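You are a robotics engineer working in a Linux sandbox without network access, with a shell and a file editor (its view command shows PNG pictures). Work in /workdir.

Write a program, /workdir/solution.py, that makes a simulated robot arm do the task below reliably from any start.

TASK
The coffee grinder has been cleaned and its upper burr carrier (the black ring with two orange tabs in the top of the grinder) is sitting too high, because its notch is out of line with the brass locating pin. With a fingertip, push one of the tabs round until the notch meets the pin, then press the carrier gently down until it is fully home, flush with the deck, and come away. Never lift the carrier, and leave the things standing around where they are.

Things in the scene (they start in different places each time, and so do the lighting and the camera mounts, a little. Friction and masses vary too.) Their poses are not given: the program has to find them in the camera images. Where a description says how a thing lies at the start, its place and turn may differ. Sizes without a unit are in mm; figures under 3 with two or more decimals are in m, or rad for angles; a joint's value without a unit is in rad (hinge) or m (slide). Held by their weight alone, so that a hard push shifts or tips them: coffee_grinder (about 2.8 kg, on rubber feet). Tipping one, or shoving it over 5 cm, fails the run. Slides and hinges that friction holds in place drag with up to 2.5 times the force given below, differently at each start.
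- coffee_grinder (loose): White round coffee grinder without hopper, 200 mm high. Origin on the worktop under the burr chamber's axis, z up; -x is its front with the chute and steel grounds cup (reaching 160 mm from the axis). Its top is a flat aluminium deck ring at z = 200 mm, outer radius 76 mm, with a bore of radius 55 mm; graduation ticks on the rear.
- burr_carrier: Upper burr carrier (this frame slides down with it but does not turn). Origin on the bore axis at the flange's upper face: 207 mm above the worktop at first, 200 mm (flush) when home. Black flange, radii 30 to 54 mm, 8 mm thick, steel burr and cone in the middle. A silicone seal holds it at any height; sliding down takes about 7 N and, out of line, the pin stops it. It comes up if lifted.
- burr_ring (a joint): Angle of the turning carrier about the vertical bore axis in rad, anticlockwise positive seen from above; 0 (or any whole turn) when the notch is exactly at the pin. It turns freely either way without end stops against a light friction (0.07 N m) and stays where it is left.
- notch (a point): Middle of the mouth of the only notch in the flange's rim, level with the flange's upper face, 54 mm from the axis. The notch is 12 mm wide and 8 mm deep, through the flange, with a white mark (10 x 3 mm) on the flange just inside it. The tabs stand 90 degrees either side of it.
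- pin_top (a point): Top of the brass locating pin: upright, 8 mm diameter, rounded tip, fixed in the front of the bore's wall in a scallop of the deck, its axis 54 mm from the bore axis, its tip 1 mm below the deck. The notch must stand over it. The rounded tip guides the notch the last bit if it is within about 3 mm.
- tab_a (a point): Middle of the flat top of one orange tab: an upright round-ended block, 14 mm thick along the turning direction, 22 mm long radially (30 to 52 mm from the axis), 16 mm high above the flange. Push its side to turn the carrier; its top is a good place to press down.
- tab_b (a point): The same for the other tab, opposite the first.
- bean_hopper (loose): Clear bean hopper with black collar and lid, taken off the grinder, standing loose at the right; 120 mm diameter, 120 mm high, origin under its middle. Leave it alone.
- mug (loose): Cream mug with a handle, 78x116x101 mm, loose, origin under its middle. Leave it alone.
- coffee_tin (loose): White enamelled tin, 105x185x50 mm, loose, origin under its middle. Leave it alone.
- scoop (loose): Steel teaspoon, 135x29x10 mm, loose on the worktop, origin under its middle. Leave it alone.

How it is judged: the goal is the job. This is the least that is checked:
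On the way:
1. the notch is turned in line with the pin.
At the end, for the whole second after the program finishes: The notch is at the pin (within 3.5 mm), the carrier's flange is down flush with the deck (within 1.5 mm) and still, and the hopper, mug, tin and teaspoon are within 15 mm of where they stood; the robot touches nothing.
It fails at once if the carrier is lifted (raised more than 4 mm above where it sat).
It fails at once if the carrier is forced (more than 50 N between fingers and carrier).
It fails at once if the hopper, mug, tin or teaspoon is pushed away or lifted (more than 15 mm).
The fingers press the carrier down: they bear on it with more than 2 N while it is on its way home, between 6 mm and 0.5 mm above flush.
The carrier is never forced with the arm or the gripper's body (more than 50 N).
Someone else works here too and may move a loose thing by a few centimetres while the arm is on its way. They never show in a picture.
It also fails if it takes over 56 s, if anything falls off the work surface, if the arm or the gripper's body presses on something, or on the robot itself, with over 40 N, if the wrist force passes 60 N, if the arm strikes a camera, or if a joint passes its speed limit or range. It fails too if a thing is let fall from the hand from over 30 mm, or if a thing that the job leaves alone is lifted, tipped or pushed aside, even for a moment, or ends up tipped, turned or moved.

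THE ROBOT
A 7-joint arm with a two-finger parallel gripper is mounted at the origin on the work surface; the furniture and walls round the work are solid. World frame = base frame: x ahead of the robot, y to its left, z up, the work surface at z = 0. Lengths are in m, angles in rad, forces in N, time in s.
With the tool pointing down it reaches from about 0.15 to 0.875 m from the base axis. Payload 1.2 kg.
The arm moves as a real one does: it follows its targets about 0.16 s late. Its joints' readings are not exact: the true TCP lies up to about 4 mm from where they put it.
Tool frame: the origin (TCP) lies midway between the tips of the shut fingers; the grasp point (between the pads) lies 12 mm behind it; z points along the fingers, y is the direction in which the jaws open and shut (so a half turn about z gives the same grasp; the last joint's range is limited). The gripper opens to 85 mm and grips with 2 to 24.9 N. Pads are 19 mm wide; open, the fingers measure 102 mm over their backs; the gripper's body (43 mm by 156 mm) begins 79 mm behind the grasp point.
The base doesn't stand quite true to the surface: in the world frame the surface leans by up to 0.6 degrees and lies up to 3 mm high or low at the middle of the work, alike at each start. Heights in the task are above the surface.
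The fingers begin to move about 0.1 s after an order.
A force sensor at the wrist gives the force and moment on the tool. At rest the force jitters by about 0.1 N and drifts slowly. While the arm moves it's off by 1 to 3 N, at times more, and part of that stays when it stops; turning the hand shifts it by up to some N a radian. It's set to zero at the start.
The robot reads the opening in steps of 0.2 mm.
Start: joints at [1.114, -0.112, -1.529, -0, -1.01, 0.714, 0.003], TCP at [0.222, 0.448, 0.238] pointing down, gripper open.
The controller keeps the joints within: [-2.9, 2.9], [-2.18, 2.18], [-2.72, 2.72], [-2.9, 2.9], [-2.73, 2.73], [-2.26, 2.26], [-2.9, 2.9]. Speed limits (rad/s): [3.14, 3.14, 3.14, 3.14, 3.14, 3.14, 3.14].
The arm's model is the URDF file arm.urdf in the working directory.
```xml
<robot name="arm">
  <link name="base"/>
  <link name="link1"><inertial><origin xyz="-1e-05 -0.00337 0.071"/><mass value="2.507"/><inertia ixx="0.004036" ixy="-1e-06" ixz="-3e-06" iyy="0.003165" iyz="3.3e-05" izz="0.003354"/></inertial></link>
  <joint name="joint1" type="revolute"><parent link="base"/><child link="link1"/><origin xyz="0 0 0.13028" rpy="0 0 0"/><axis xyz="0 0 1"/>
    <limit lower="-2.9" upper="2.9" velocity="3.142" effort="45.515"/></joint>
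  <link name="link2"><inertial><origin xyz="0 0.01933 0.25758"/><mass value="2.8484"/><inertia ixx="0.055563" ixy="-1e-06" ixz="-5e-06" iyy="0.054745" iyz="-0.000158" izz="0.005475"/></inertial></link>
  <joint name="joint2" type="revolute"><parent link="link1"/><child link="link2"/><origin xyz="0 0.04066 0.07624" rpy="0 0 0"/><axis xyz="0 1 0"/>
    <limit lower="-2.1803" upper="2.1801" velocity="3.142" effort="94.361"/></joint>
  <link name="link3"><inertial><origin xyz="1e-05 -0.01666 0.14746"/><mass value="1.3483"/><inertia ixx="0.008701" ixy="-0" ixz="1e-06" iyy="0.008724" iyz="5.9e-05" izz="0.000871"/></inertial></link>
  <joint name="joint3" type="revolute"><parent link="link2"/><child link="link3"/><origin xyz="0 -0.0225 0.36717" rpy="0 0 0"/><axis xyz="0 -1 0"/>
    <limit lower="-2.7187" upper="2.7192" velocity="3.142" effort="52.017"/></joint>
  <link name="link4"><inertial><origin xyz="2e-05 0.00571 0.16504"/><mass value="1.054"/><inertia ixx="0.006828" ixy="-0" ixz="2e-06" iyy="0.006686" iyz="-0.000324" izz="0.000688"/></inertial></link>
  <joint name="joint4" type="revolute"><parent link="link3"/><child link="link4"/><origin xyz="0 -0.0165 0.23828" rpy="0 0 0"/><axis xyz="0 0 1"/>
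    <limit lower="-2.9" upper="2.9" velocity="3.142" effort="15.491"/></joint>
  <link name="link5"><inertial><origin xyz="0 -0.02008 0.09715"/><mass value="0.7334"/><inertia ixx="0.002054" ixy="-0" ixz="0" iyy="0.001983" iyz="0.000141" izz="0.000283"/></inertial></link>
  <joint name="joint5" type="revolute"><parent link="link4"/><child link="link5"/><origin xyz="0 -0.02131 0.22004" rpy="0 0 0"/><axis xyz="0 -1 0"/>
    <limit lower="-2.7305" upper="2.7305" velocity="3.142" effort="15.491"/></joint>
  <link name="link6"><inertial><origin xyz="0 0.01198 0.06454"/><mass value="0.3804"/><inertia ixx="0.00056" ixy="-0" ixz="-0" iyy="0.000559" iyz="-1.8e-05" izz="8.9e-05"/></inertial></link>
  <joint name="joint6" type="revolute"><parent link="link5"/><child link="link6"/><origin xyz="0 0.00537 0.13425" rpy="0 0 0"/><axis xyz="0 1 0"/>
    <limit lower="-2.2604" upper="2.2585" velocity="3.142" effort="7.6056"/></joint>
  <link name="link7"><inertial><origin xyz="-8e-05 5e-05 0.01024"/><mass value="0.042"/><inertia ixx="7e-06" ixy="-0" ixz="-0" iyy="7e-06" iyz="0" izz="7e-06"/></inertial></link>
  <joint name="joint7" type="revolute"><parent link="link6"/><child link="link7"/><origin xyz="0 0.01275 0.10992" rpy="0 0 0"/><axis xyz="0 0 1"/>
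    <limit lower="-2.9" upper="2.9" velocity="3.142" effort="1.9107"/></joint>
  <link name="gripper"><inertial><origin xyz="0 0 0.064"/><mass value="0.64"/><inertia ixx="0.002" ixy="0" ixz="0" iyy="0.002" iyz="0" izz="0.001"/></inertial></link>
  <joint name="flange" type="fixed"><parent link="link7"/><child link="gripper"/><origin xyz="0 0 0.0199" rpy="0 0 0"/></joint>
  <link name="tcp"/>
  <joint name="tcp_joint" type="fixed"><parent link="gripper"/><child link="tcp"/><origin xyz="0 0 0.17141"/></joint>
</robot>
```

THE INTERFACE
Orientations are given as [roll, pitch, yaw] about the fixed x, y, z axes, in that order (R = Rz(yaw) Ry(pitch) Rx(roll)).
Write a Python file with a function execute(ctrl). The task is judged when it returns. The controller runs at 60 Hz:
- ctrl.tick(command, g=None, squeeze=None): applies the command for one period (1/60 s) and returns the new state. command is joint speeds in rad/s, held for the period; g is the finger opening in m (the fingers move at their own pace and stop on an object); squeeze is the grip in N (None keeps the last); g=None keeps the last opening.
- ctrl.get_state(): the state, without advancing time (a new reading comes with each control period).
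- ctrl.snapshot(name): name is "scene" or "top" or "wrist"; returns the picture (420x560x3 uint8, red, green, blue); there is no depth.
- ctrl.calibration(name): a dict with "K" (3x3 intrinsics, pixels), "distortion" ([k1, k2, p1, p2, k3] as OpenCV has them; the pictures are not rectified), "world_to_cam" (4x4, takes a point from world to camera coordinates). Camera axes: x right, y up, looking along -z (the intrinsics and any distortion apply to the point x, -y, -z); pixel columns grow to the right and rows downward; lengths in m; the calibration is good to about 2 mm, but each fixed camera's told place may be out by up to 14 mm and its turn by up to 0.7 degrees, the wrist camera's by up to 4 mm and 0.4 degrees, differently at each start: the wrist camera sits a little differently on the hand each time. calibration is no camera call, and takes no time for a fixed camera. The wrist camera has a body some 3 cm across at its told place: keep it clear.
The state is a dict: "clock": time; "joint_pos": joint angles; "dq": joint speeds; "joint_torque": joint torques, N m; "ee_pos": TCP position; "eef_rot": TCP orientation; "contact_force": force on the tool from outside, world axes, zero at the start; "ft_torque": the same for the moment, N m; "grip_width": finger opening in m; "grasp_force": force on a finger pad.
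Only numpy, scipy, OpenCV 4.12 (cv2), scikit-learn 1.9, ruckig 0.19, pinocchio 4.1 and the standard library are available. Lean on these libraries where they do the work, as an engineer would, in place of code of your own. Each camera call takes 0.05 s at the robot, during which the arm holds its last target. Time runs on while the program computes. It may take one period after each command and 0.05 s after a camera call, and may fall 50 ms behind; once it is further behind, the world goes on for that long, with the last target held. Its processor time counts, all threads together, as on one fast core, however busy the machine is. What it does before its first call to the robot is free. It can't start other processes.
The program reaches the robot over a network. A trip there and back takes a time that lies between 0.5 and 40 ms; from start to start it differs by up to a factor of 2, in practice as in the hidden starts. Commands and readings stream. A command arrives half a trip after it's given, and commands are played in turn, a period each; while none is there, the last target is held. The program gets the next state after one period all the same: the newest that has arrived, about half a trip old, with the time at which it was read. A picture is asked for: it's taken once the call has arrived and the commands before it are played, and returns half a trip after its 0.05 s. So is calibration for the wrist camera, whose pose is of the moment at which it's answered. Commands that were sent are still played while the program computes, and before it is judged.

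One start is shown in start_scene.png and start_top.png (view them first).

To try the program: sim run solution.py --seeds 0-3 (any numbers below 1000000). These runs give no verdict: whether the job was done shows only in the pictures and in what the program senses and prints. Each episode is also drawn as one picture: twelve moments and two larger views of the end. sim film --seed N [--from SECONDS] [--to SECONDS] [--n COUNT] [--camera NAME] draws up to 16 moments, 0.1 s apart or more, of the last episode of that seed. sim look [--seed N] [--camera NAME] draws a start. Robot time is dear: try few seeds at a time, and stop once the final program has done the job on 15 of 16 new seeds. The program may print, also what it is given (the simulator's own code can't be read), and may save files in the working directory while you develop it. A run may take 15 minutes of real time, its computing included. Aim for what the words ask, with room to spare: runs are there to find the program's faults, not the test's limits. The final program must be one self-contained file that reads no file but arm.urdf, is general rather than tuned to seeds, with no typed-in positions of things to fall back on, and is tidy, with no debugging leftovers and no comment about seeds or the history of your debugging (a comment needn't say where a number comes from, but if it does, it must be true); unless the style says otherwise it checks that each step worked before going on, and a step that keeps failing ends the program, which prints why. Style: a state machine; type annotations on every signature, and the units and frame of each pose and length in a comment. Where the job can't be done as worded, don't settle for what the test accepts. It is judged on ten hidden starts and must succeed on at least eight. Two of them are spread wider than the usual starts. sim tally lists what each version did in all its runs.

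View /workdir/start_scene.png

View /workdir/start_top.png

```bash
cd /workdir; ls -la; sim --help; sim run --help; sim look --help; sim film --help; cat arm.urdf | head -50; nproc; python --version
```

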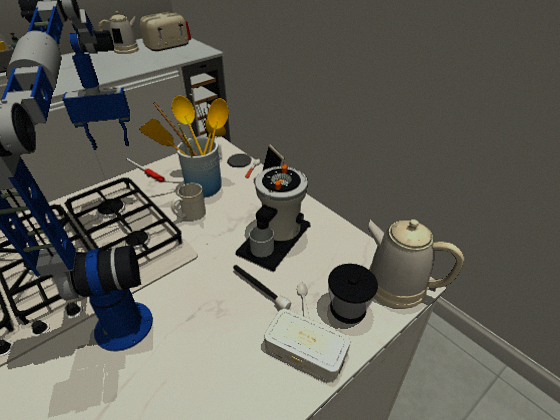

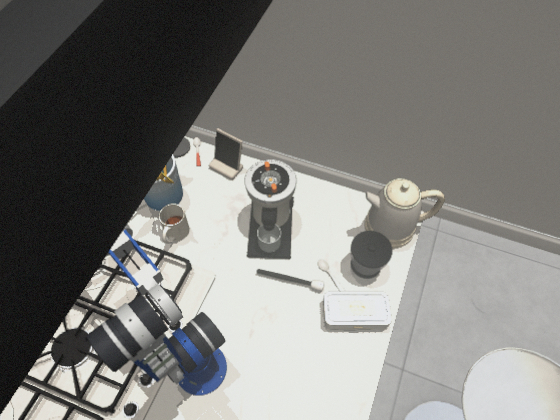

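```text
total 776
drwxr-xr-x  3 agent agent   4096 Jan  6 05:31 .
drwxr-xr-x 23 root  root    4096 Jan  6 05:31 ..
-rw-r--r--  1 agent agent   3453 Jan  1  1970 arm.urdf
drwxr-xr-x  2 agent agent   4096 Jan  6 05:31 pics
-rw-r--r--  1 agent agent 398466 Jan  1  1970 start_scene.png
-rw-r--r--  1 agent agent 375232 Jan  1  1970 start_top.png
usage: sim [-h] {run,look,film,tally} ...

positional arguments:
  {run,look,film,tally}

options:
  -h, --help            show this help message and exit
usage: sim run [-h] [--seeds SEEDS] [--film] program

positional arguments:
  program

options:
  -h, --help     show this help message and exit
  --seeds SEEDS
  --film
usage: sim look [-h] [--seed SEED] [--camera CAMERA]

options:
  -h, --help       show this help message and exit
  --seed SEED
  --camera CAMERA
usage: sim film [-h] [--seed SEED] [--from START] [--to STOP] [--n N]
                [--camera CAMERA]

options:
  -h, --help       show this help message and exit
  --seed SEED
  --from START
  --to STOP
  --n N
  --camera CAMERA
<robot name="arm">
  <link name="base"/>
  <link name="link1"><inertial><origin xyz="-1e-05 -0.00337 0.071"/><mass value="2.507"/><inertia ixx="0.004036" ixy="-1e-06" ixz="-3e-06" iyy="0.003165" iyz="3.3e-05" izz="0.003354"/></inertial></link>
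  <joint name="joint1" type="revolute"><parent link="base"/><child link="link1"/><origin xyz="0 0 0.13028" rpy="0 0 0"/><axis xyz="0 0 1"/>
    <limit lower="-2.9" upper="2.9" velocity="3.142" effort="45.515"/></joint>
  <link name="link2"><inertial><origin xyz="0 0.01933 0.25758"/><mass value="2.8484"/><inertia ixx="0.055563" ixy="-1e-06" ixz="-5e-06" iyy="0.054745" iyz="-0.000158" izz="0.005475"/></inertial></link>
  <joint name="joint2" type="revolute"><parent link="link1"/><child link="link2"/><origin xyz="0 0.04066 0.07624" rpy="0 0 0"/><axis xyz="0 1 0"/>
    <limit lower="-2.1803" upper="2.1801" velocity="3.142" effort="94.361"/></joint>
  <link name="link3"><inertial><origin xyz="1e-05 -0.01666 0.14746"/><mass value="1.3483"/><inertia ixx="0.008701" ixy="-0" ixz="1e-06" iyy="0.008724" iyz="5.9e-05" izz="0.000871"/></inertial></link>
  <joint name="joint3" type="revolute"><parent link="link2"/><child link="link3"/><origin xyz="0 -0.0225 0.36717" rpy="0 0 0"/><axis xyz="0 -1 0"/>
    <limit lower="-2.7187" upper="2.7192" velocity="3.142" effort="52.017"/></joint>
  <link name="link4"><inertial><origin xyz="2e-05 0.00571 0.16504"/><mass value="1.054"/><inertia ixx="0.006828" ixy="-0" ixz="2e-06" iyy="0.006686" iyz="-0.000324" izz="0.000688"/></inertial></link>
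  <joint name="joint4" type="revolute"><parent link="link3"/><child link="link4"/><origin xyz="0 -0.0165 0.23828" rpy="0 0 0"/><axis xyz="0 0 1"/>
    <limit lower="-2.9" upper="2.9" velocity="3.142" effort="15.491"/></joint>
  <link name="link5"><inertial><origin xyz="0 -0.02008 0.09715"/><mass value="0.7334"/><inertia ixx="0.002054" ixy="-0" ixz="0" iyy="0.001983" iyz="0.000141" izz="0.000283"/></inertial></link>
  <joint name="joint5" type="revolute"><parent link="link4"/><child link="link5"/><origin xyz="0 -0.02131 0.22004" rpy="0 0 0"/><axis xyz="0 -1 0"/>
    <limit lower="-2.7305" upper="2.7305" velocity="3.142" effort="15.491"/></joint>
  <link name="link6"><inertial><origin xyz="0 0.01198 0.06454"/><mass value="0.3804"/><inertia ixx="0.00056" ixy="-0" ixz="-0" iyy="0.000559" iyz="-1.8e-05" izz="8.9e-05"/></inertial></link>
  <joint name="joint6" type="revolute"><parent link="link5"/><child link="link6"/><origin xyz="0 0.00537 0.13425" rpy="0 0 0"/><axis xyz="0 1 0"/>
    <limit lower="-2.2604" upper="2.2585" velocity="3.142" effort="7.6056"/></joint>
  <link name="link7"><inertial><origin xyz="-8e-05 5e-05 0.01024"/><mass value="0.042"/><inertia ixx="7e-06" ixy="-0" ixz="-0" iyy="7e-06" iyz="0" izz="7e-06"/></inertial></link>
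  <joint name="joint7" type="revolute"><parent link="link6"/><child link="link7"/><origin xyz="0 0.01275 0.10992" rpy="0 0 0"/><axis xyz="0 0 1"/>
    <limit lower="-2.9" upper="2.9" velocity="3.142" effort="1.9107"/></joint>
  <link name="gripper"><inertial><origin xyz="0 0 0.064"/><mass value="0.64"/><inertia ixx="0.002" ixy="0" ixz="0" iyy="0.002" iyz="0" izz="0.001"/></inertial></link>
  <joint name="flange" type="fixed"><parent link="link7"/><child link="gripper"/><origin xyz="0 0 0.0199" rpy="0 0 0"/></joint>
  <link name="tcp"/>
  <joint name="tcp_joint" type="fixed"><parent link="gripper"/><child link="tcp"/><origin xyz="0 0 0.17141"/></joint>
</robot>4
Python 3.13.15
```

```bash
cd /workdir; cat > probe0.py <<'E'
import numpy as np, cv2
def execute(ctrl):
    np.set_printoptions(precision=4,suppress=True,linewidth=150)
    s=ctrl.get_state(); print(s)
    for n in ['scene','top','wrist']:
        c=ctrl.calibration(n); print(n,c); print(np.linalg.inv(c['world_to_cam']))
        cv2.imwrite(f'p0_{n}.png',ctrl.snapshot(n)[...,::-1])
E
sim run probe0.py --seeds 0; for s in 1 2 3 4 5 6; do sim look --seed $s; done; ls pics
```

```text
seed 0: ran (1.48 s)
  peaks (forces smoothed over 0.04 s; joint_speed as a share of its limit): {'wrist_N': 0.06, 'joint_speed': 0.0}
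  printed:
    {'clock': 0.0, 'joint_pos': array([ 1.117 , -0.1079, -1.5294,  0.0029, -1.0157,  0.7112,  0.0036]), 'dq': array([ 0.001 , -0.0007, -0.0008,  0.0002, -0.0017,  0.0031,  0.0003]), 'joint_torque': array([ -0.0737, -13.0021,  18.0448,  -0.2855,   1.269 ,   0.0247,   0.0178]), 'ee_pos': array([0.2189, 0.448 , 0.2362]), 'eef_rot': array([ 3.1388, -0.0068, -2.0277]), 'contact_force': array([0., 0., 0.]), 'ft_torque': array([-0.0038, -0.0024, -0.0057]), 'grasp_force': 0.0, 'grip_width': 0.08461300000000001}
    scene {'K': array([[388.4735,   0.    , 278.3639],
           [  0.    , 388.4735, 215.0939],
           [  0.    ,   0.    ,   1.    ]]), 'distortion': array([0.0302, 0.    , 0.    , 0.    , 0.    ]), 'world_to_cam': array([[ 0.7633, -0.6449, -0.0386, -0.3745],
           [ 0.4446,  0.4811,  0.7556, -0.2689],
           [-0.4687, -0.5938,  0.6539, -0.9937],
           [ 0.    ,  0.    ,  0.    ,  1.    ]])}
    [[ 0.7633  0.4446 -0.4687 -0.0604]
     [-0.6449  0.4811 -0.5938 -0.7022]
     [-0.0386  0.7556  0.6539  0.8385]
     [ 0.      0.      0.      1.    ]]
    top {'K': array([[470.3445,   0.    , 278.8727],
           [  0.    , 470.3445, 215.132 ],
           [  0.    ,   0.    ,   1.    ]]), 'distortion': array([0.0346, 0.    , 0.    , 0.    , 0.    ]), 'world_to_cam': array([[ 0.3658, -0.9307, -0.0086, -0.2162],
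           [ 0.7925,  0.3066,  0.5272, -0.4335],
           [-0.488 , -0.1996,  0.8497, -1.2605],
           [ 0.    ,  0.    ,  0.    ,  1.    ]])}
    [[ 0.3658  0.7925 -0.488  -0.1925]
     [-0.9307  0.3066 -0.1996 -0.3199]
     [-0.0086  0.5272  0.8497  1.2977]
     [ 0.      0.      0.      1.    ]]
    wrist {'K': array([[414.3708,   0.    , 284.6287],
           [  0.    , 414.3708, 208.363 ],
           [  0.    ,   0.    ,   1.    ]]), 'distortion': array([-0.0353,  0.    ,  0.    ,  0.    ,  0.    ]), 'world_to_cam': array([[ 0.8972, -0.4416, -0.0018,  0.0207],
           [ 0.4266,  0.8677, -0.2553, -0.4483],
           [ 0.1143,  0.2283,  0.9668, -0.5197],
           [ 0.    ,  0.    ,  0.    ,  1.    ]])}
    [[ 0.8972  0.4266  0.1143  0.2321]
     [-0.4416  0.8677  0.2283  0.5168]
     [-0.0018 -0.2553  0.9668  0.388 ]
     [ 0.      0.      0.      1.    ]]
1 run
picture: /workdir/pics/look_1.png
picture: /workdir/pics/look_2.png
picture: /workdir/pics/look_3.png
picture: /workdir/pics/look_4.png
picture: /workdir/pics/look_5.png
picture: /workdir/pics/look_6.png
look_1.png
look_2.png
look_3.png
look_4.png
look_5.png
look_6.png
```

```bash
cd /workdir; python -c "
import cv2,numpy as np
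im=[cv2.imread(f'pics/look_{i}.png') for i in range(1,7)]
print(im[0].shape)
cv2.imwrite('m.png',np.vstack([np.hstack(im[:3]),np.hstack(im[3:])]))
cv2.imwrite('m2.png',np.hstack([cv2.imread(f'p0_{n}.png') for n in ['scene','top','wrist']]))
"
```

View /workdir/m.png

View /workdir/m2.png

```text
(420, 560, 3)
```

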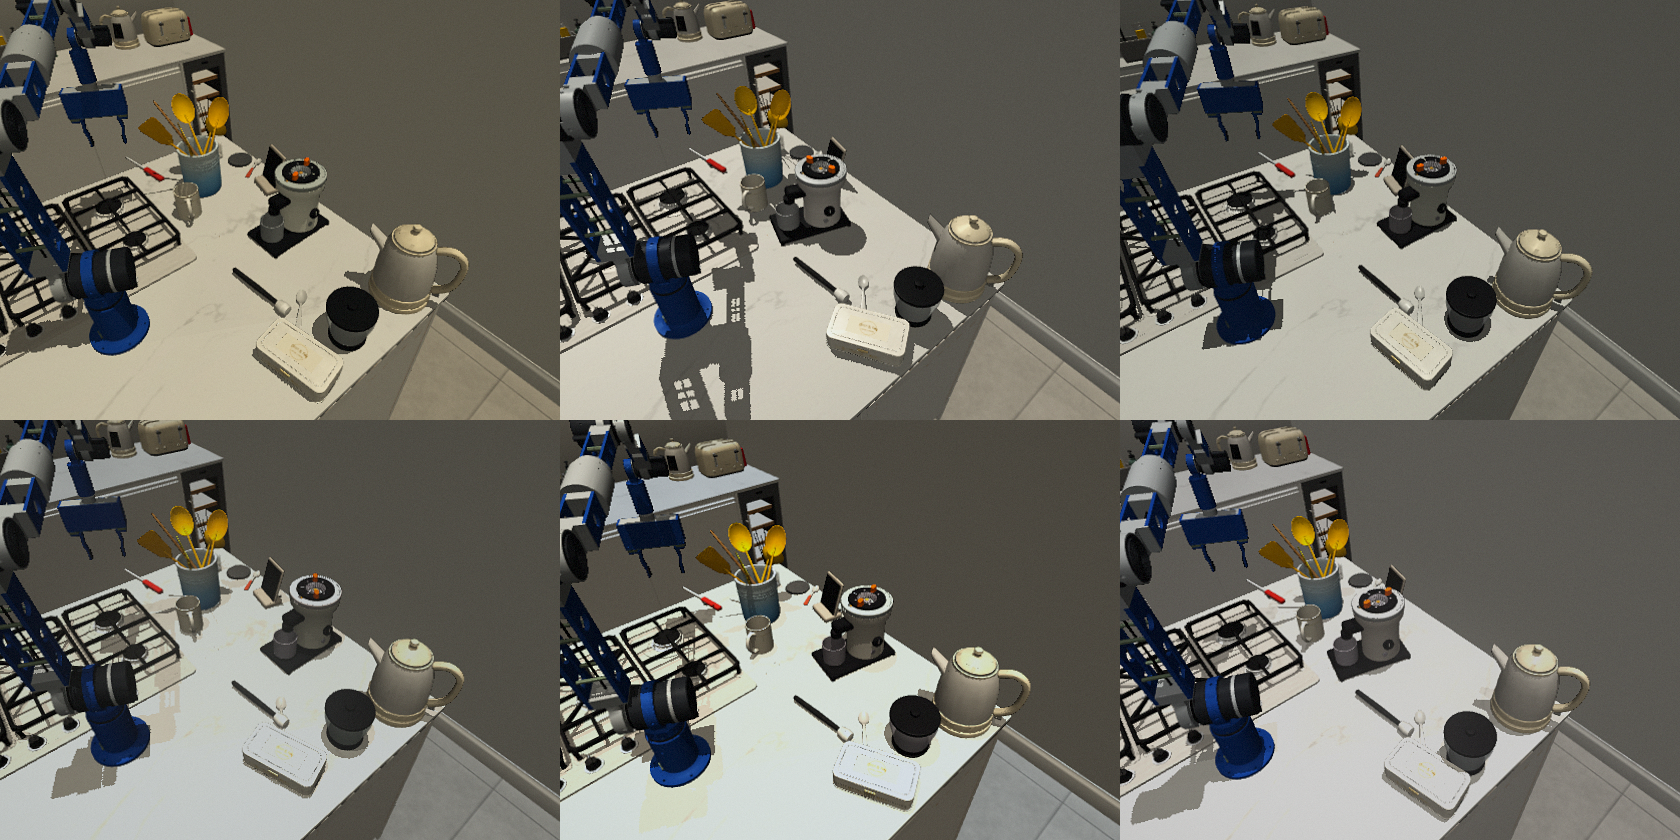

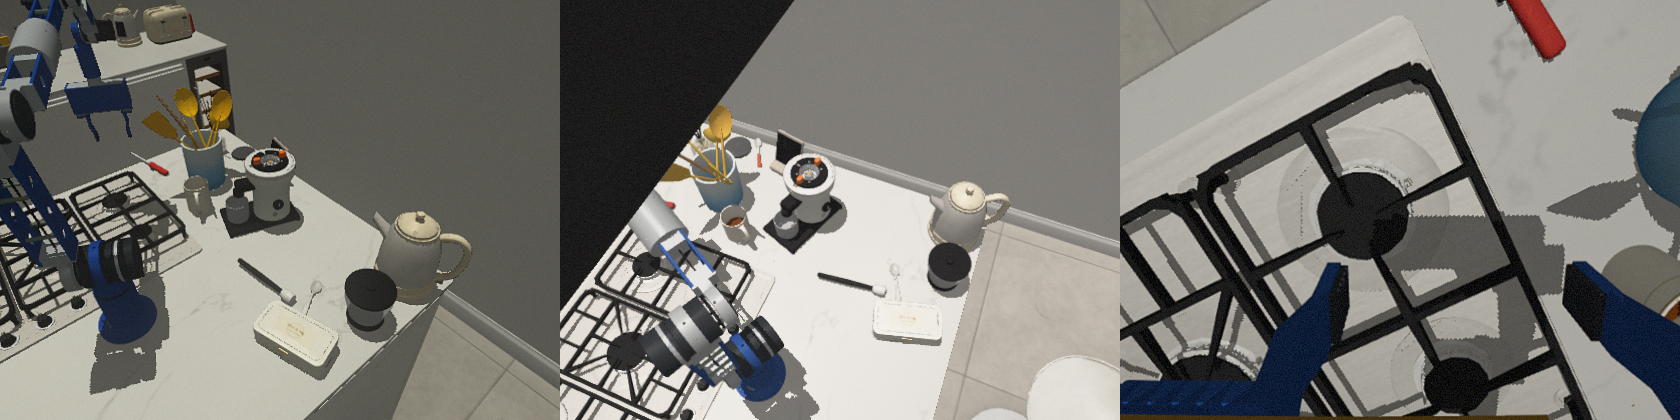

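```bash
cd /workdir; cat > tri.py <<'E'
import numpy as np
S=(388.47,278.36,215.09,np.array([[ 0.7633,0.4446,-0.4687,-0.0604],[-0.6449,0.4811,-0.5938,-0.7022],[-0.0386,0.7556,0.6539,0.8385]]))
T=(470.34,278.87,215.13,np.array([[ 0.3658,0.7925,-0.488,-0.1925],[-0.9307,0.3066,-0.1996,-0.3199],[-0.0086,0.5272,0.8497,1.2977]]))
def ray(c,u,v):
    d=c[3][:,:3]@np.array([(u-c[1])/c[0],-(v-c[2])/c[0],-1]);return c[3][:,3],d/np.linalg.norm(d)
def tri(a,b):
    A=np.zeros((3,3));B=np.zeros(3)
    for o,d in (ray(S,*a),ray(T,*b)):
        P=np.eye(3)-np.outer(d,d);A+=P;B+=P@o
    return np.linalg.solve(A,B).round(3)
def pl(c,u,v,z):
    o,d=ray(c,u,v);return (o+d*(z-o[2])/d[2]).round(3)
print('tab',tri((258,161),(240,179)),tri((282,153),(258,160)))
print('spoon',tri((221,92),(160,108)),'spatula',tri((147,115),(105,172)))
print('pot',tri((203,143),(158,163)),'kettle',tri((421,214),(410,188)))
for z in (.8,.9,1.,1.1,1.2):print(pl(T,0,312,z),pl(T,233,0,z))
E
python tri.py; sim film --seed 0 --n 2; sim look --seed 1 --camera foo
```

```text
tab [0.493 0.079 0.225] [0.567 0.055 0.232]
spoon [0.568 0.352 0.328] spatula [0.319 0.375 0.327]
pot [0.473 0.345 0.187] kettle [ 0.632 -0.374  0.227]
[-0.136  0.039  0.8  ] [0.475 0.033 0.8  ]
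[-0.147 -0.033  0.9  ] [ 0.341 -0.038  0.9  ]
[-0.159 -0.105  1.   ] [ 0.207 -0.109  1.   ]
[-0.17  -0.177  1.1  ] [ 0.073 -0.18   1.1  ]
[-0.181 -0.249  1.2  ] [-0.062 -0.251  1.2  ]
picture: /workdir/pics/part_0_0.png
refused: cameras: scene, top, wrist
```

```bash
cd /workdir; mkdir -p d; cat > probe1.py <<'E'
import numpy as np, cv2, pickle, time
def execute(ctrl):
    o={n:(ctrl.snapshot(n),ctrl.calibration(n)) for n in ['scene','top']}
    pickle.dump(o,open(f'd/fix_{time.time():.3f}.pkl','wb'))
E
sim run probe1.py --seeds 1-6 | grep seed; python -c "
import cv2,numpy as np,pickle,glob
D=[pickle.load(open(f,'rb')) for f in sorted(glob.glob('d/fix*'))]
im=[d['top'][0][...,::-1] for d in D]
for d in D: print(np.linalg.inv(d['top'][1]['world_to_cam'])[:3,3])
cv2.imwrite('m.png',np.vstack([np.hstack(im[:3]),np.hstack(im[3:])]))
"
```

View /workdir/m.png

```text
seed 1: ran (1.42 s)
seed 2: ran (1.42 s)
seed 3: ran (1.42 s)
seed 4: ran (1.42 s)
seed 5: ran (1.42 s)
seed 6: ran (1.42 s)
[-0.20930437 -0.33919311  1.32452869]
[-0.20261832 -0.32745491  1.28683519]
[-0.19879297 -0.33033865  1.27990349]
[-0.19499013 -0.33905159  1.31774807]
[-0.21758822 -0.34872978  1.3187104 ]
[-0.22183577 -0.33193602  1.31226515]
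```

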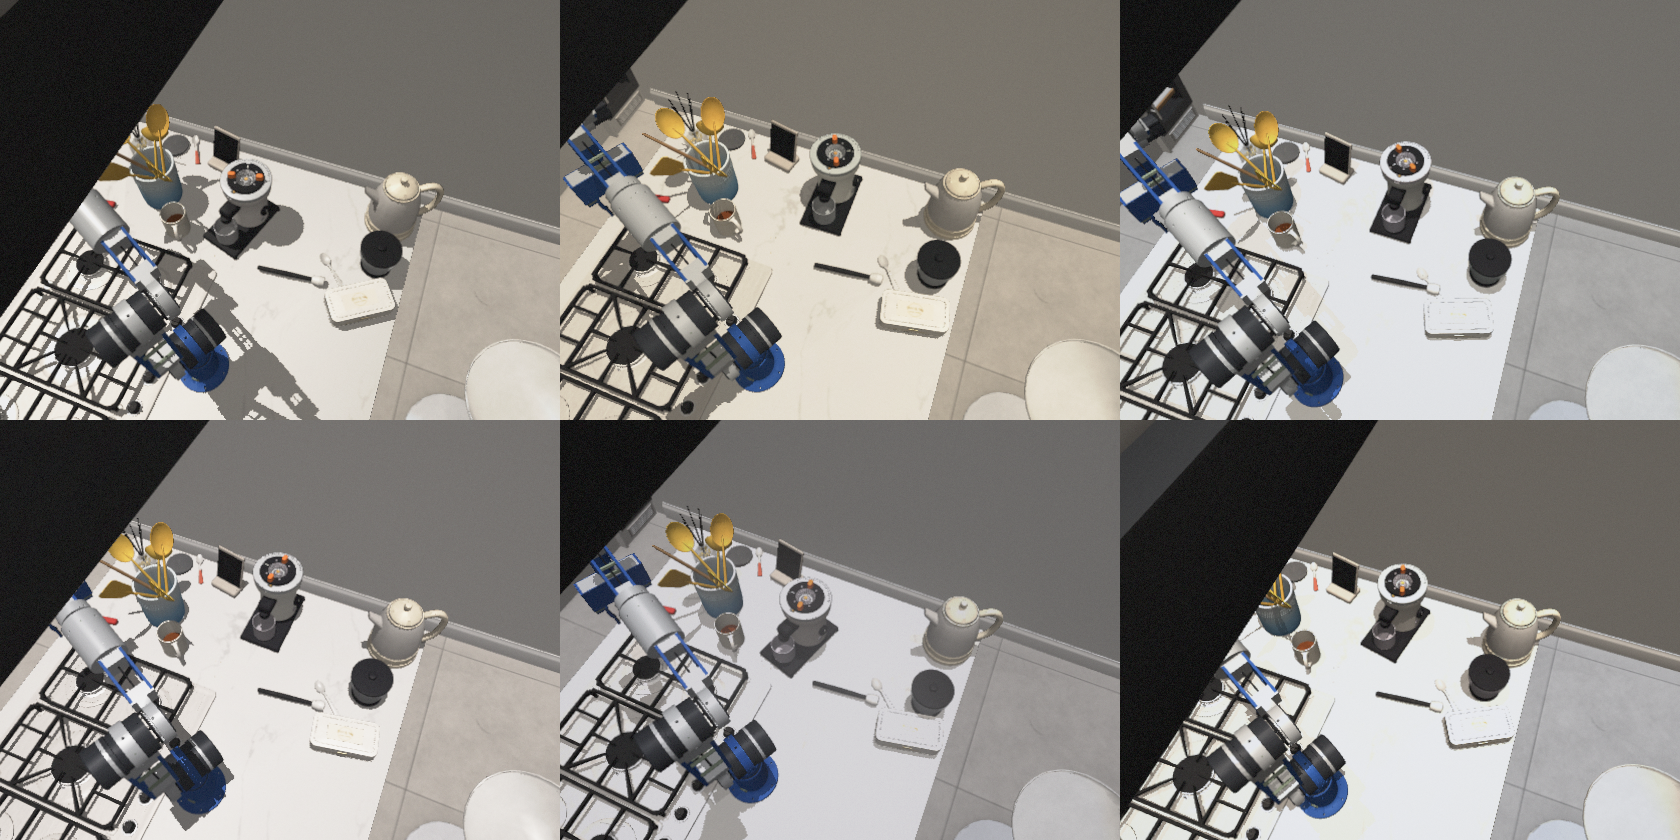

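```bash
cd /workdir; cat > probe2.py <<'E'
import numpy as np, cv2, pickle, time, pinocchio as pin
from ruckig import Ruckig, InputParameter, Trajectory
DT=1/60
class Arm:
    def __init__(s,ctrl):
        s.m=pin.buildModelFromUrdf('arm.urdf'); s.d=s.m.createData(); s.f=s.m.getFrameId('tcp')
        s.c=ctrl; s.st=ctrl.get_state(); s.q=np.array(s.st['joint_pos']); s.rest=s.q.copy()
        T=s.fk(s.q); s.pose=np.r_[T.translation,np.arctan2(T.rotation[1,0],T.rotation[0,0])]; s.log=[]
    def fk(s,q):
        pin.framesForwardKinematics(s.m,s.d,q); return s.d.oMf[s.f].copy()
    def step(s,p,g=None):
        R=pin.rpy.rpyToMatrix(np.pi,0,p[3]); q=s.q.copy()
        for i in range(2):
            T=s.fk(q); J=pin.computeFrameJacobian(s.m,s.d,q,s.f,pin.LOCAL_WORLD_ALIGNED)
            e=np.r_[p[:3]-T.translation,pin.log3(R@T.rotation.T)]
            Ji=np.linalg.pinv(J); dq=Ji@e
            q=q+dq
        v=(q-s.q)/DT; v/=max(1,abs(v).max()/2.5)
        s.q=s.q+v*DT; s.pose=np.array(p); s.st=s.c.tick(v,g=g)
        s.log.append((s.st,s.pose.copy(),s.q.copy()))
    def move(s,p,v=.3,g=None):
        i=InputParameter(4); i.current_position=list(s.pose); i.target_position=list(p)
        i.max_velocity=[v]*3+[1.8]; i.max_acceleration=[.8]*3+[5]; i.max_jerk=[5]*3+[30]
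        t=Trajectory(4); Ruckig(4).calculate(i,t)
        for k in range(1,int(t.duration/DT)+2): s.step(np.array(t.at_time(min(k*DT,t.duration))[0]),g)
    def hold(s,T):
        for k in range(int(T/DT)): s.step(s.pose)
def bp(c,uv,z):
    n=cv2.undistortPoints(np.array(uv,float).reshape(-1,1,2),c['K'],c['distortion']).reshape(-1,2)
    W=np.linalg.inv(c['world_to_cam']); d=np.c_[n[:,0],-n[:,1],-np.ones(len(n))]@W[:3,:3].T
    return W[:3,3]+d*((z-W[2,3])/d[:,2])[:,None]
def execute(ctrl):
    np.set_printoptions(precision=4,suppress=True,linewidth=150)
    a=Arm(ctrl)
    o={n:(ctrl.snapshot(n),ctrl.calibration(n)) for n in ['scene','top']}
    im,c=o['scene']; h=cv2.cvtColor(im,cv2.COLOR_RGB2HSV)
    m=cv2.inRange(h,(5,170,70),(15,255,255)); n,l,st,ce=cv2.connectedComponentsWithStats(m)
    P=bp(c,ce[1:],.217); A=st[1:,4]
    best=max((min(A[i],A[j]),i,j) for i in range(n-1) for j in range(i) if abs(np.linalg.norm(P[i]-P[j])-.082)<.015)
    C=(P[best[1]]+P[best[2]])/2; print(best,C)
    a.move([.17,.40,.39,a.pose[3]],g=0)
    V=[]
    for z,yaw,off in [(.36,-np.pi,.0),(.26,-np.pi,.04),(.26,-np.pi/2,.04),(.26,-1.5*np.pi,.04),(.24,-1.5*np.pi,.041)]:
        a.move([C[0]+off*np.cos(yaw),C[1]+off*np.sin(yaw),z,yaw]); a.hold(.5)
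        im=ctrl.snapshot('wrist'); c=ctrl.calibration('wrist'); a.hold(.05); s=a.st
        V.append((im,c,s))
        T=a.fk(s['joint_pos']).homogeneous
        X=np.linalg.inv(T)@np.linalg.inv(c['world_to_cam'])
        print(s['clock'],X[:3,3],pin.rpy.matrixToRpy(X[:3,:3]),s['ee_pos']-a.pose[:3],s['contact_force'],s['joint_pos'])
    o['w']=V;o['log']=a.log
    pickle.dump(o,open(f'd/w_{time.time():.3f}.pkl','wb'))
E
sim run probe2.py --seeds 0-2; python -c "
import cv2,numpy as np,pickle,glob
D=[pickle.load(open(f,'rb')) for f in sorted(glob.glob('d/w_*'))]
cv2.imwrite('m.png',np.vstack([np.hstack([d['w'][k][0][...,::-1] for d in D]) for k in (0,1,2,4)]))
"
```

View /workdir/m.png

```text
seed 0: ran (12.47 s)
  peaks (forces smoothed over 0.04 s; joint_speed as a share of its limit): {'wrist_N': 1.38, 'joint_speed': 0.6}
  printed:
    (np.int32(45), 1, 0) [0.5342 0.081  0.217 ]
    3.5583 [-0.0665  0.019  -0.1523] [ 2.8898  0.0011 -1.5703] [ 0.0002 -0.0008  0.0026] [ 0.1724 -0.407  -0.1298] [ 0.1535  0.0125 -1.1799 -0.0023 -1.0085  0.9361  0.1534]
    5.0833 [-0.0666  0.0189 -0.1523] [ 2.8904  0.001  -1.5702] [ 0.0018 -0.0023  0.0024] [ 0.282  -0.277  -0.1567] [ 0.1627 -0.1114 -1.4836 -0.0028 -1.0188  0.7435  0.165 ]
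    7.1083 [-0.0667  0.0191 -0.1522] [ 2.8903  0.001  -1.5709] [ 0.0014 -0.0025  0.0024] [-0.6594  0.5202 -0.1358] [ 0.0769 -0.0249 -1.4071 -0.0031 -0.9848  0.7681 -1.493 ]
    10.0167 [-0.0667  0.0189 -0.1523] [ 2.8903  0.001  -1.5698] [ 0.0019 -0.0025  0.0025] [-0.2285 -1.2799  0.0031] [ 0.2226  0.0048 -1.3793 -0.003  -0.9732  0.7776  1.797 ]
    11.1583 [-0.0666  0.0189 -0.1523] [ 2.8903  0.001  -1.5702] [ 0.002  -0.0024  0.0024] [-0.16   -0.8528  0.124 ] [ 0.2244  0.0057 -1.4167 -0.003  -0.9645  0.7481  1.7976]
seed 1: ran (12.68 s)
  peaks (forces smoothed over 0.04 s; joint_speed as a share of its limit): {'wrist_N': 1.45, 'joint_speed': 0.6}
  printed:
    (np.int32(46), 24, 22) [ 0.5975 -0.0014  0.217 ]
    3.775 [-0.0665  0.0187 -0.1523] [ 2.8898  0.001  -1.5699] [ 0.0001 -0.0006  0.0029] [-0.1447  0.3545 -0.3351] [ 0.0008  0.1553 -1.0411 -0.0023 -0.9476  0.9927  0.0004]
    5.3 [-0.0666  0.0189 -0.1523] [ 2.8904  0.001  -1.5703] [ 0.0014 -0.0029  0.0027] [-0.1216  0.166   0.3286] [-0.0028  0.0292 -1.3559 -0.0029 -0.9638  0.7856 -0.0001]
    7.325 [-0.0667  0.019  -0.1522] [ 2.8903  0.0009 -1.5707] [ 0.001  -0.003   0.0027] [0.0883 0.0913 0.0619] [-0.0694  0.1322 -1.2543 -0.0031 -0.9245  0.8238 -1.639 ]
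    10.2333 [-0.0666  0.0189 -0.1523] [ 2.8902  0.001  -1.5699] [ 0.0017 -0.0029  0.0027] [-0.5222  0.3767  0.1632] [ 0.064   0.1324 -1.2541 -0.003  -0.9244  0.8237  1.6386]
    11.375 [-0.0666  0.0189 -0.1523] [ 2.8903  0.001  -1.5703] [ 0.0016 -0.0028  0.0027] [0.0088 0.6654 0.0589] [ 0.0659  0.1324 -1.2919 -0.003  -0.9169  0.7936  1.6392]
seed 2: ran (12.33 s)
  peaks (forces smoothed over 0.04 s; joint_speed as a share of its limit): {'wrist_N': 1.27, 'joint_speed': 0.6}
  printed:
    (np.int32(45), 11, 10) [0.487  0.0732 0.217 ]
    3.4417 [-0.0664  0.0189 -0.1523] [ 2.8898  0.0012 -1.5702] [ 0.0003 -0.0007  0.0024] [ 0.1667 -0.2268  0.3044] [ 0.1525 -0.1036 -1.2829 -0.0023 -1.0578  0.8997  0.1524]
    4.9667 [-0.0666  0.0189 -0.1523] [ 2.8903  0.0009 -1.5702] [ 0.0019 -0.0022  0.0023] [ 0.2265 -0.1853  0.2386] [ 0.1628 -0.2307 -1.5813 -0.0029 -1.0668  0.7169  0.1651]
    6.9917 [-0.0667  0.019  -0.1522] [ 2.8903  0.001  -1.5708] [ 0.0014 -0.0023  0.0022] [ 0.0379 -0.1315  0.0994] [ 0.0688 -0.1432 -1.5111 -0.003  -1.0308  0.7362 -1.5013]
    9.8917 [-0.0666  0.0189 -0.1522] [ 2.8903  0.0011 -1.5699] [ 0.002  -0.0024  0.0024] [-0.3447 -0.1636  0.0353] [ 0.2284 -0.1137 -1.4859 -0.003  -1.0188  0.7436  1.803 ]
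    11.025 [-0.0666  0.019  -0.1523] [ 2.8903  0.0009 -1.5702] [ 0.0021 -0.0023  0.0023] [-0.0942 -0.1944  0.1127] [ 0.2304 -0.1133 -1.5241 -0.003  -1.0095  0.7144  1.8037]
seed 0 drawn, picture: /workdir/pics/film_10_0.png
seed 1 drawn, picture: /workdir/pics/film_10_1.png
seed 2 drawn, picture: /workdir/pics/film_10_2.png
3 run
```

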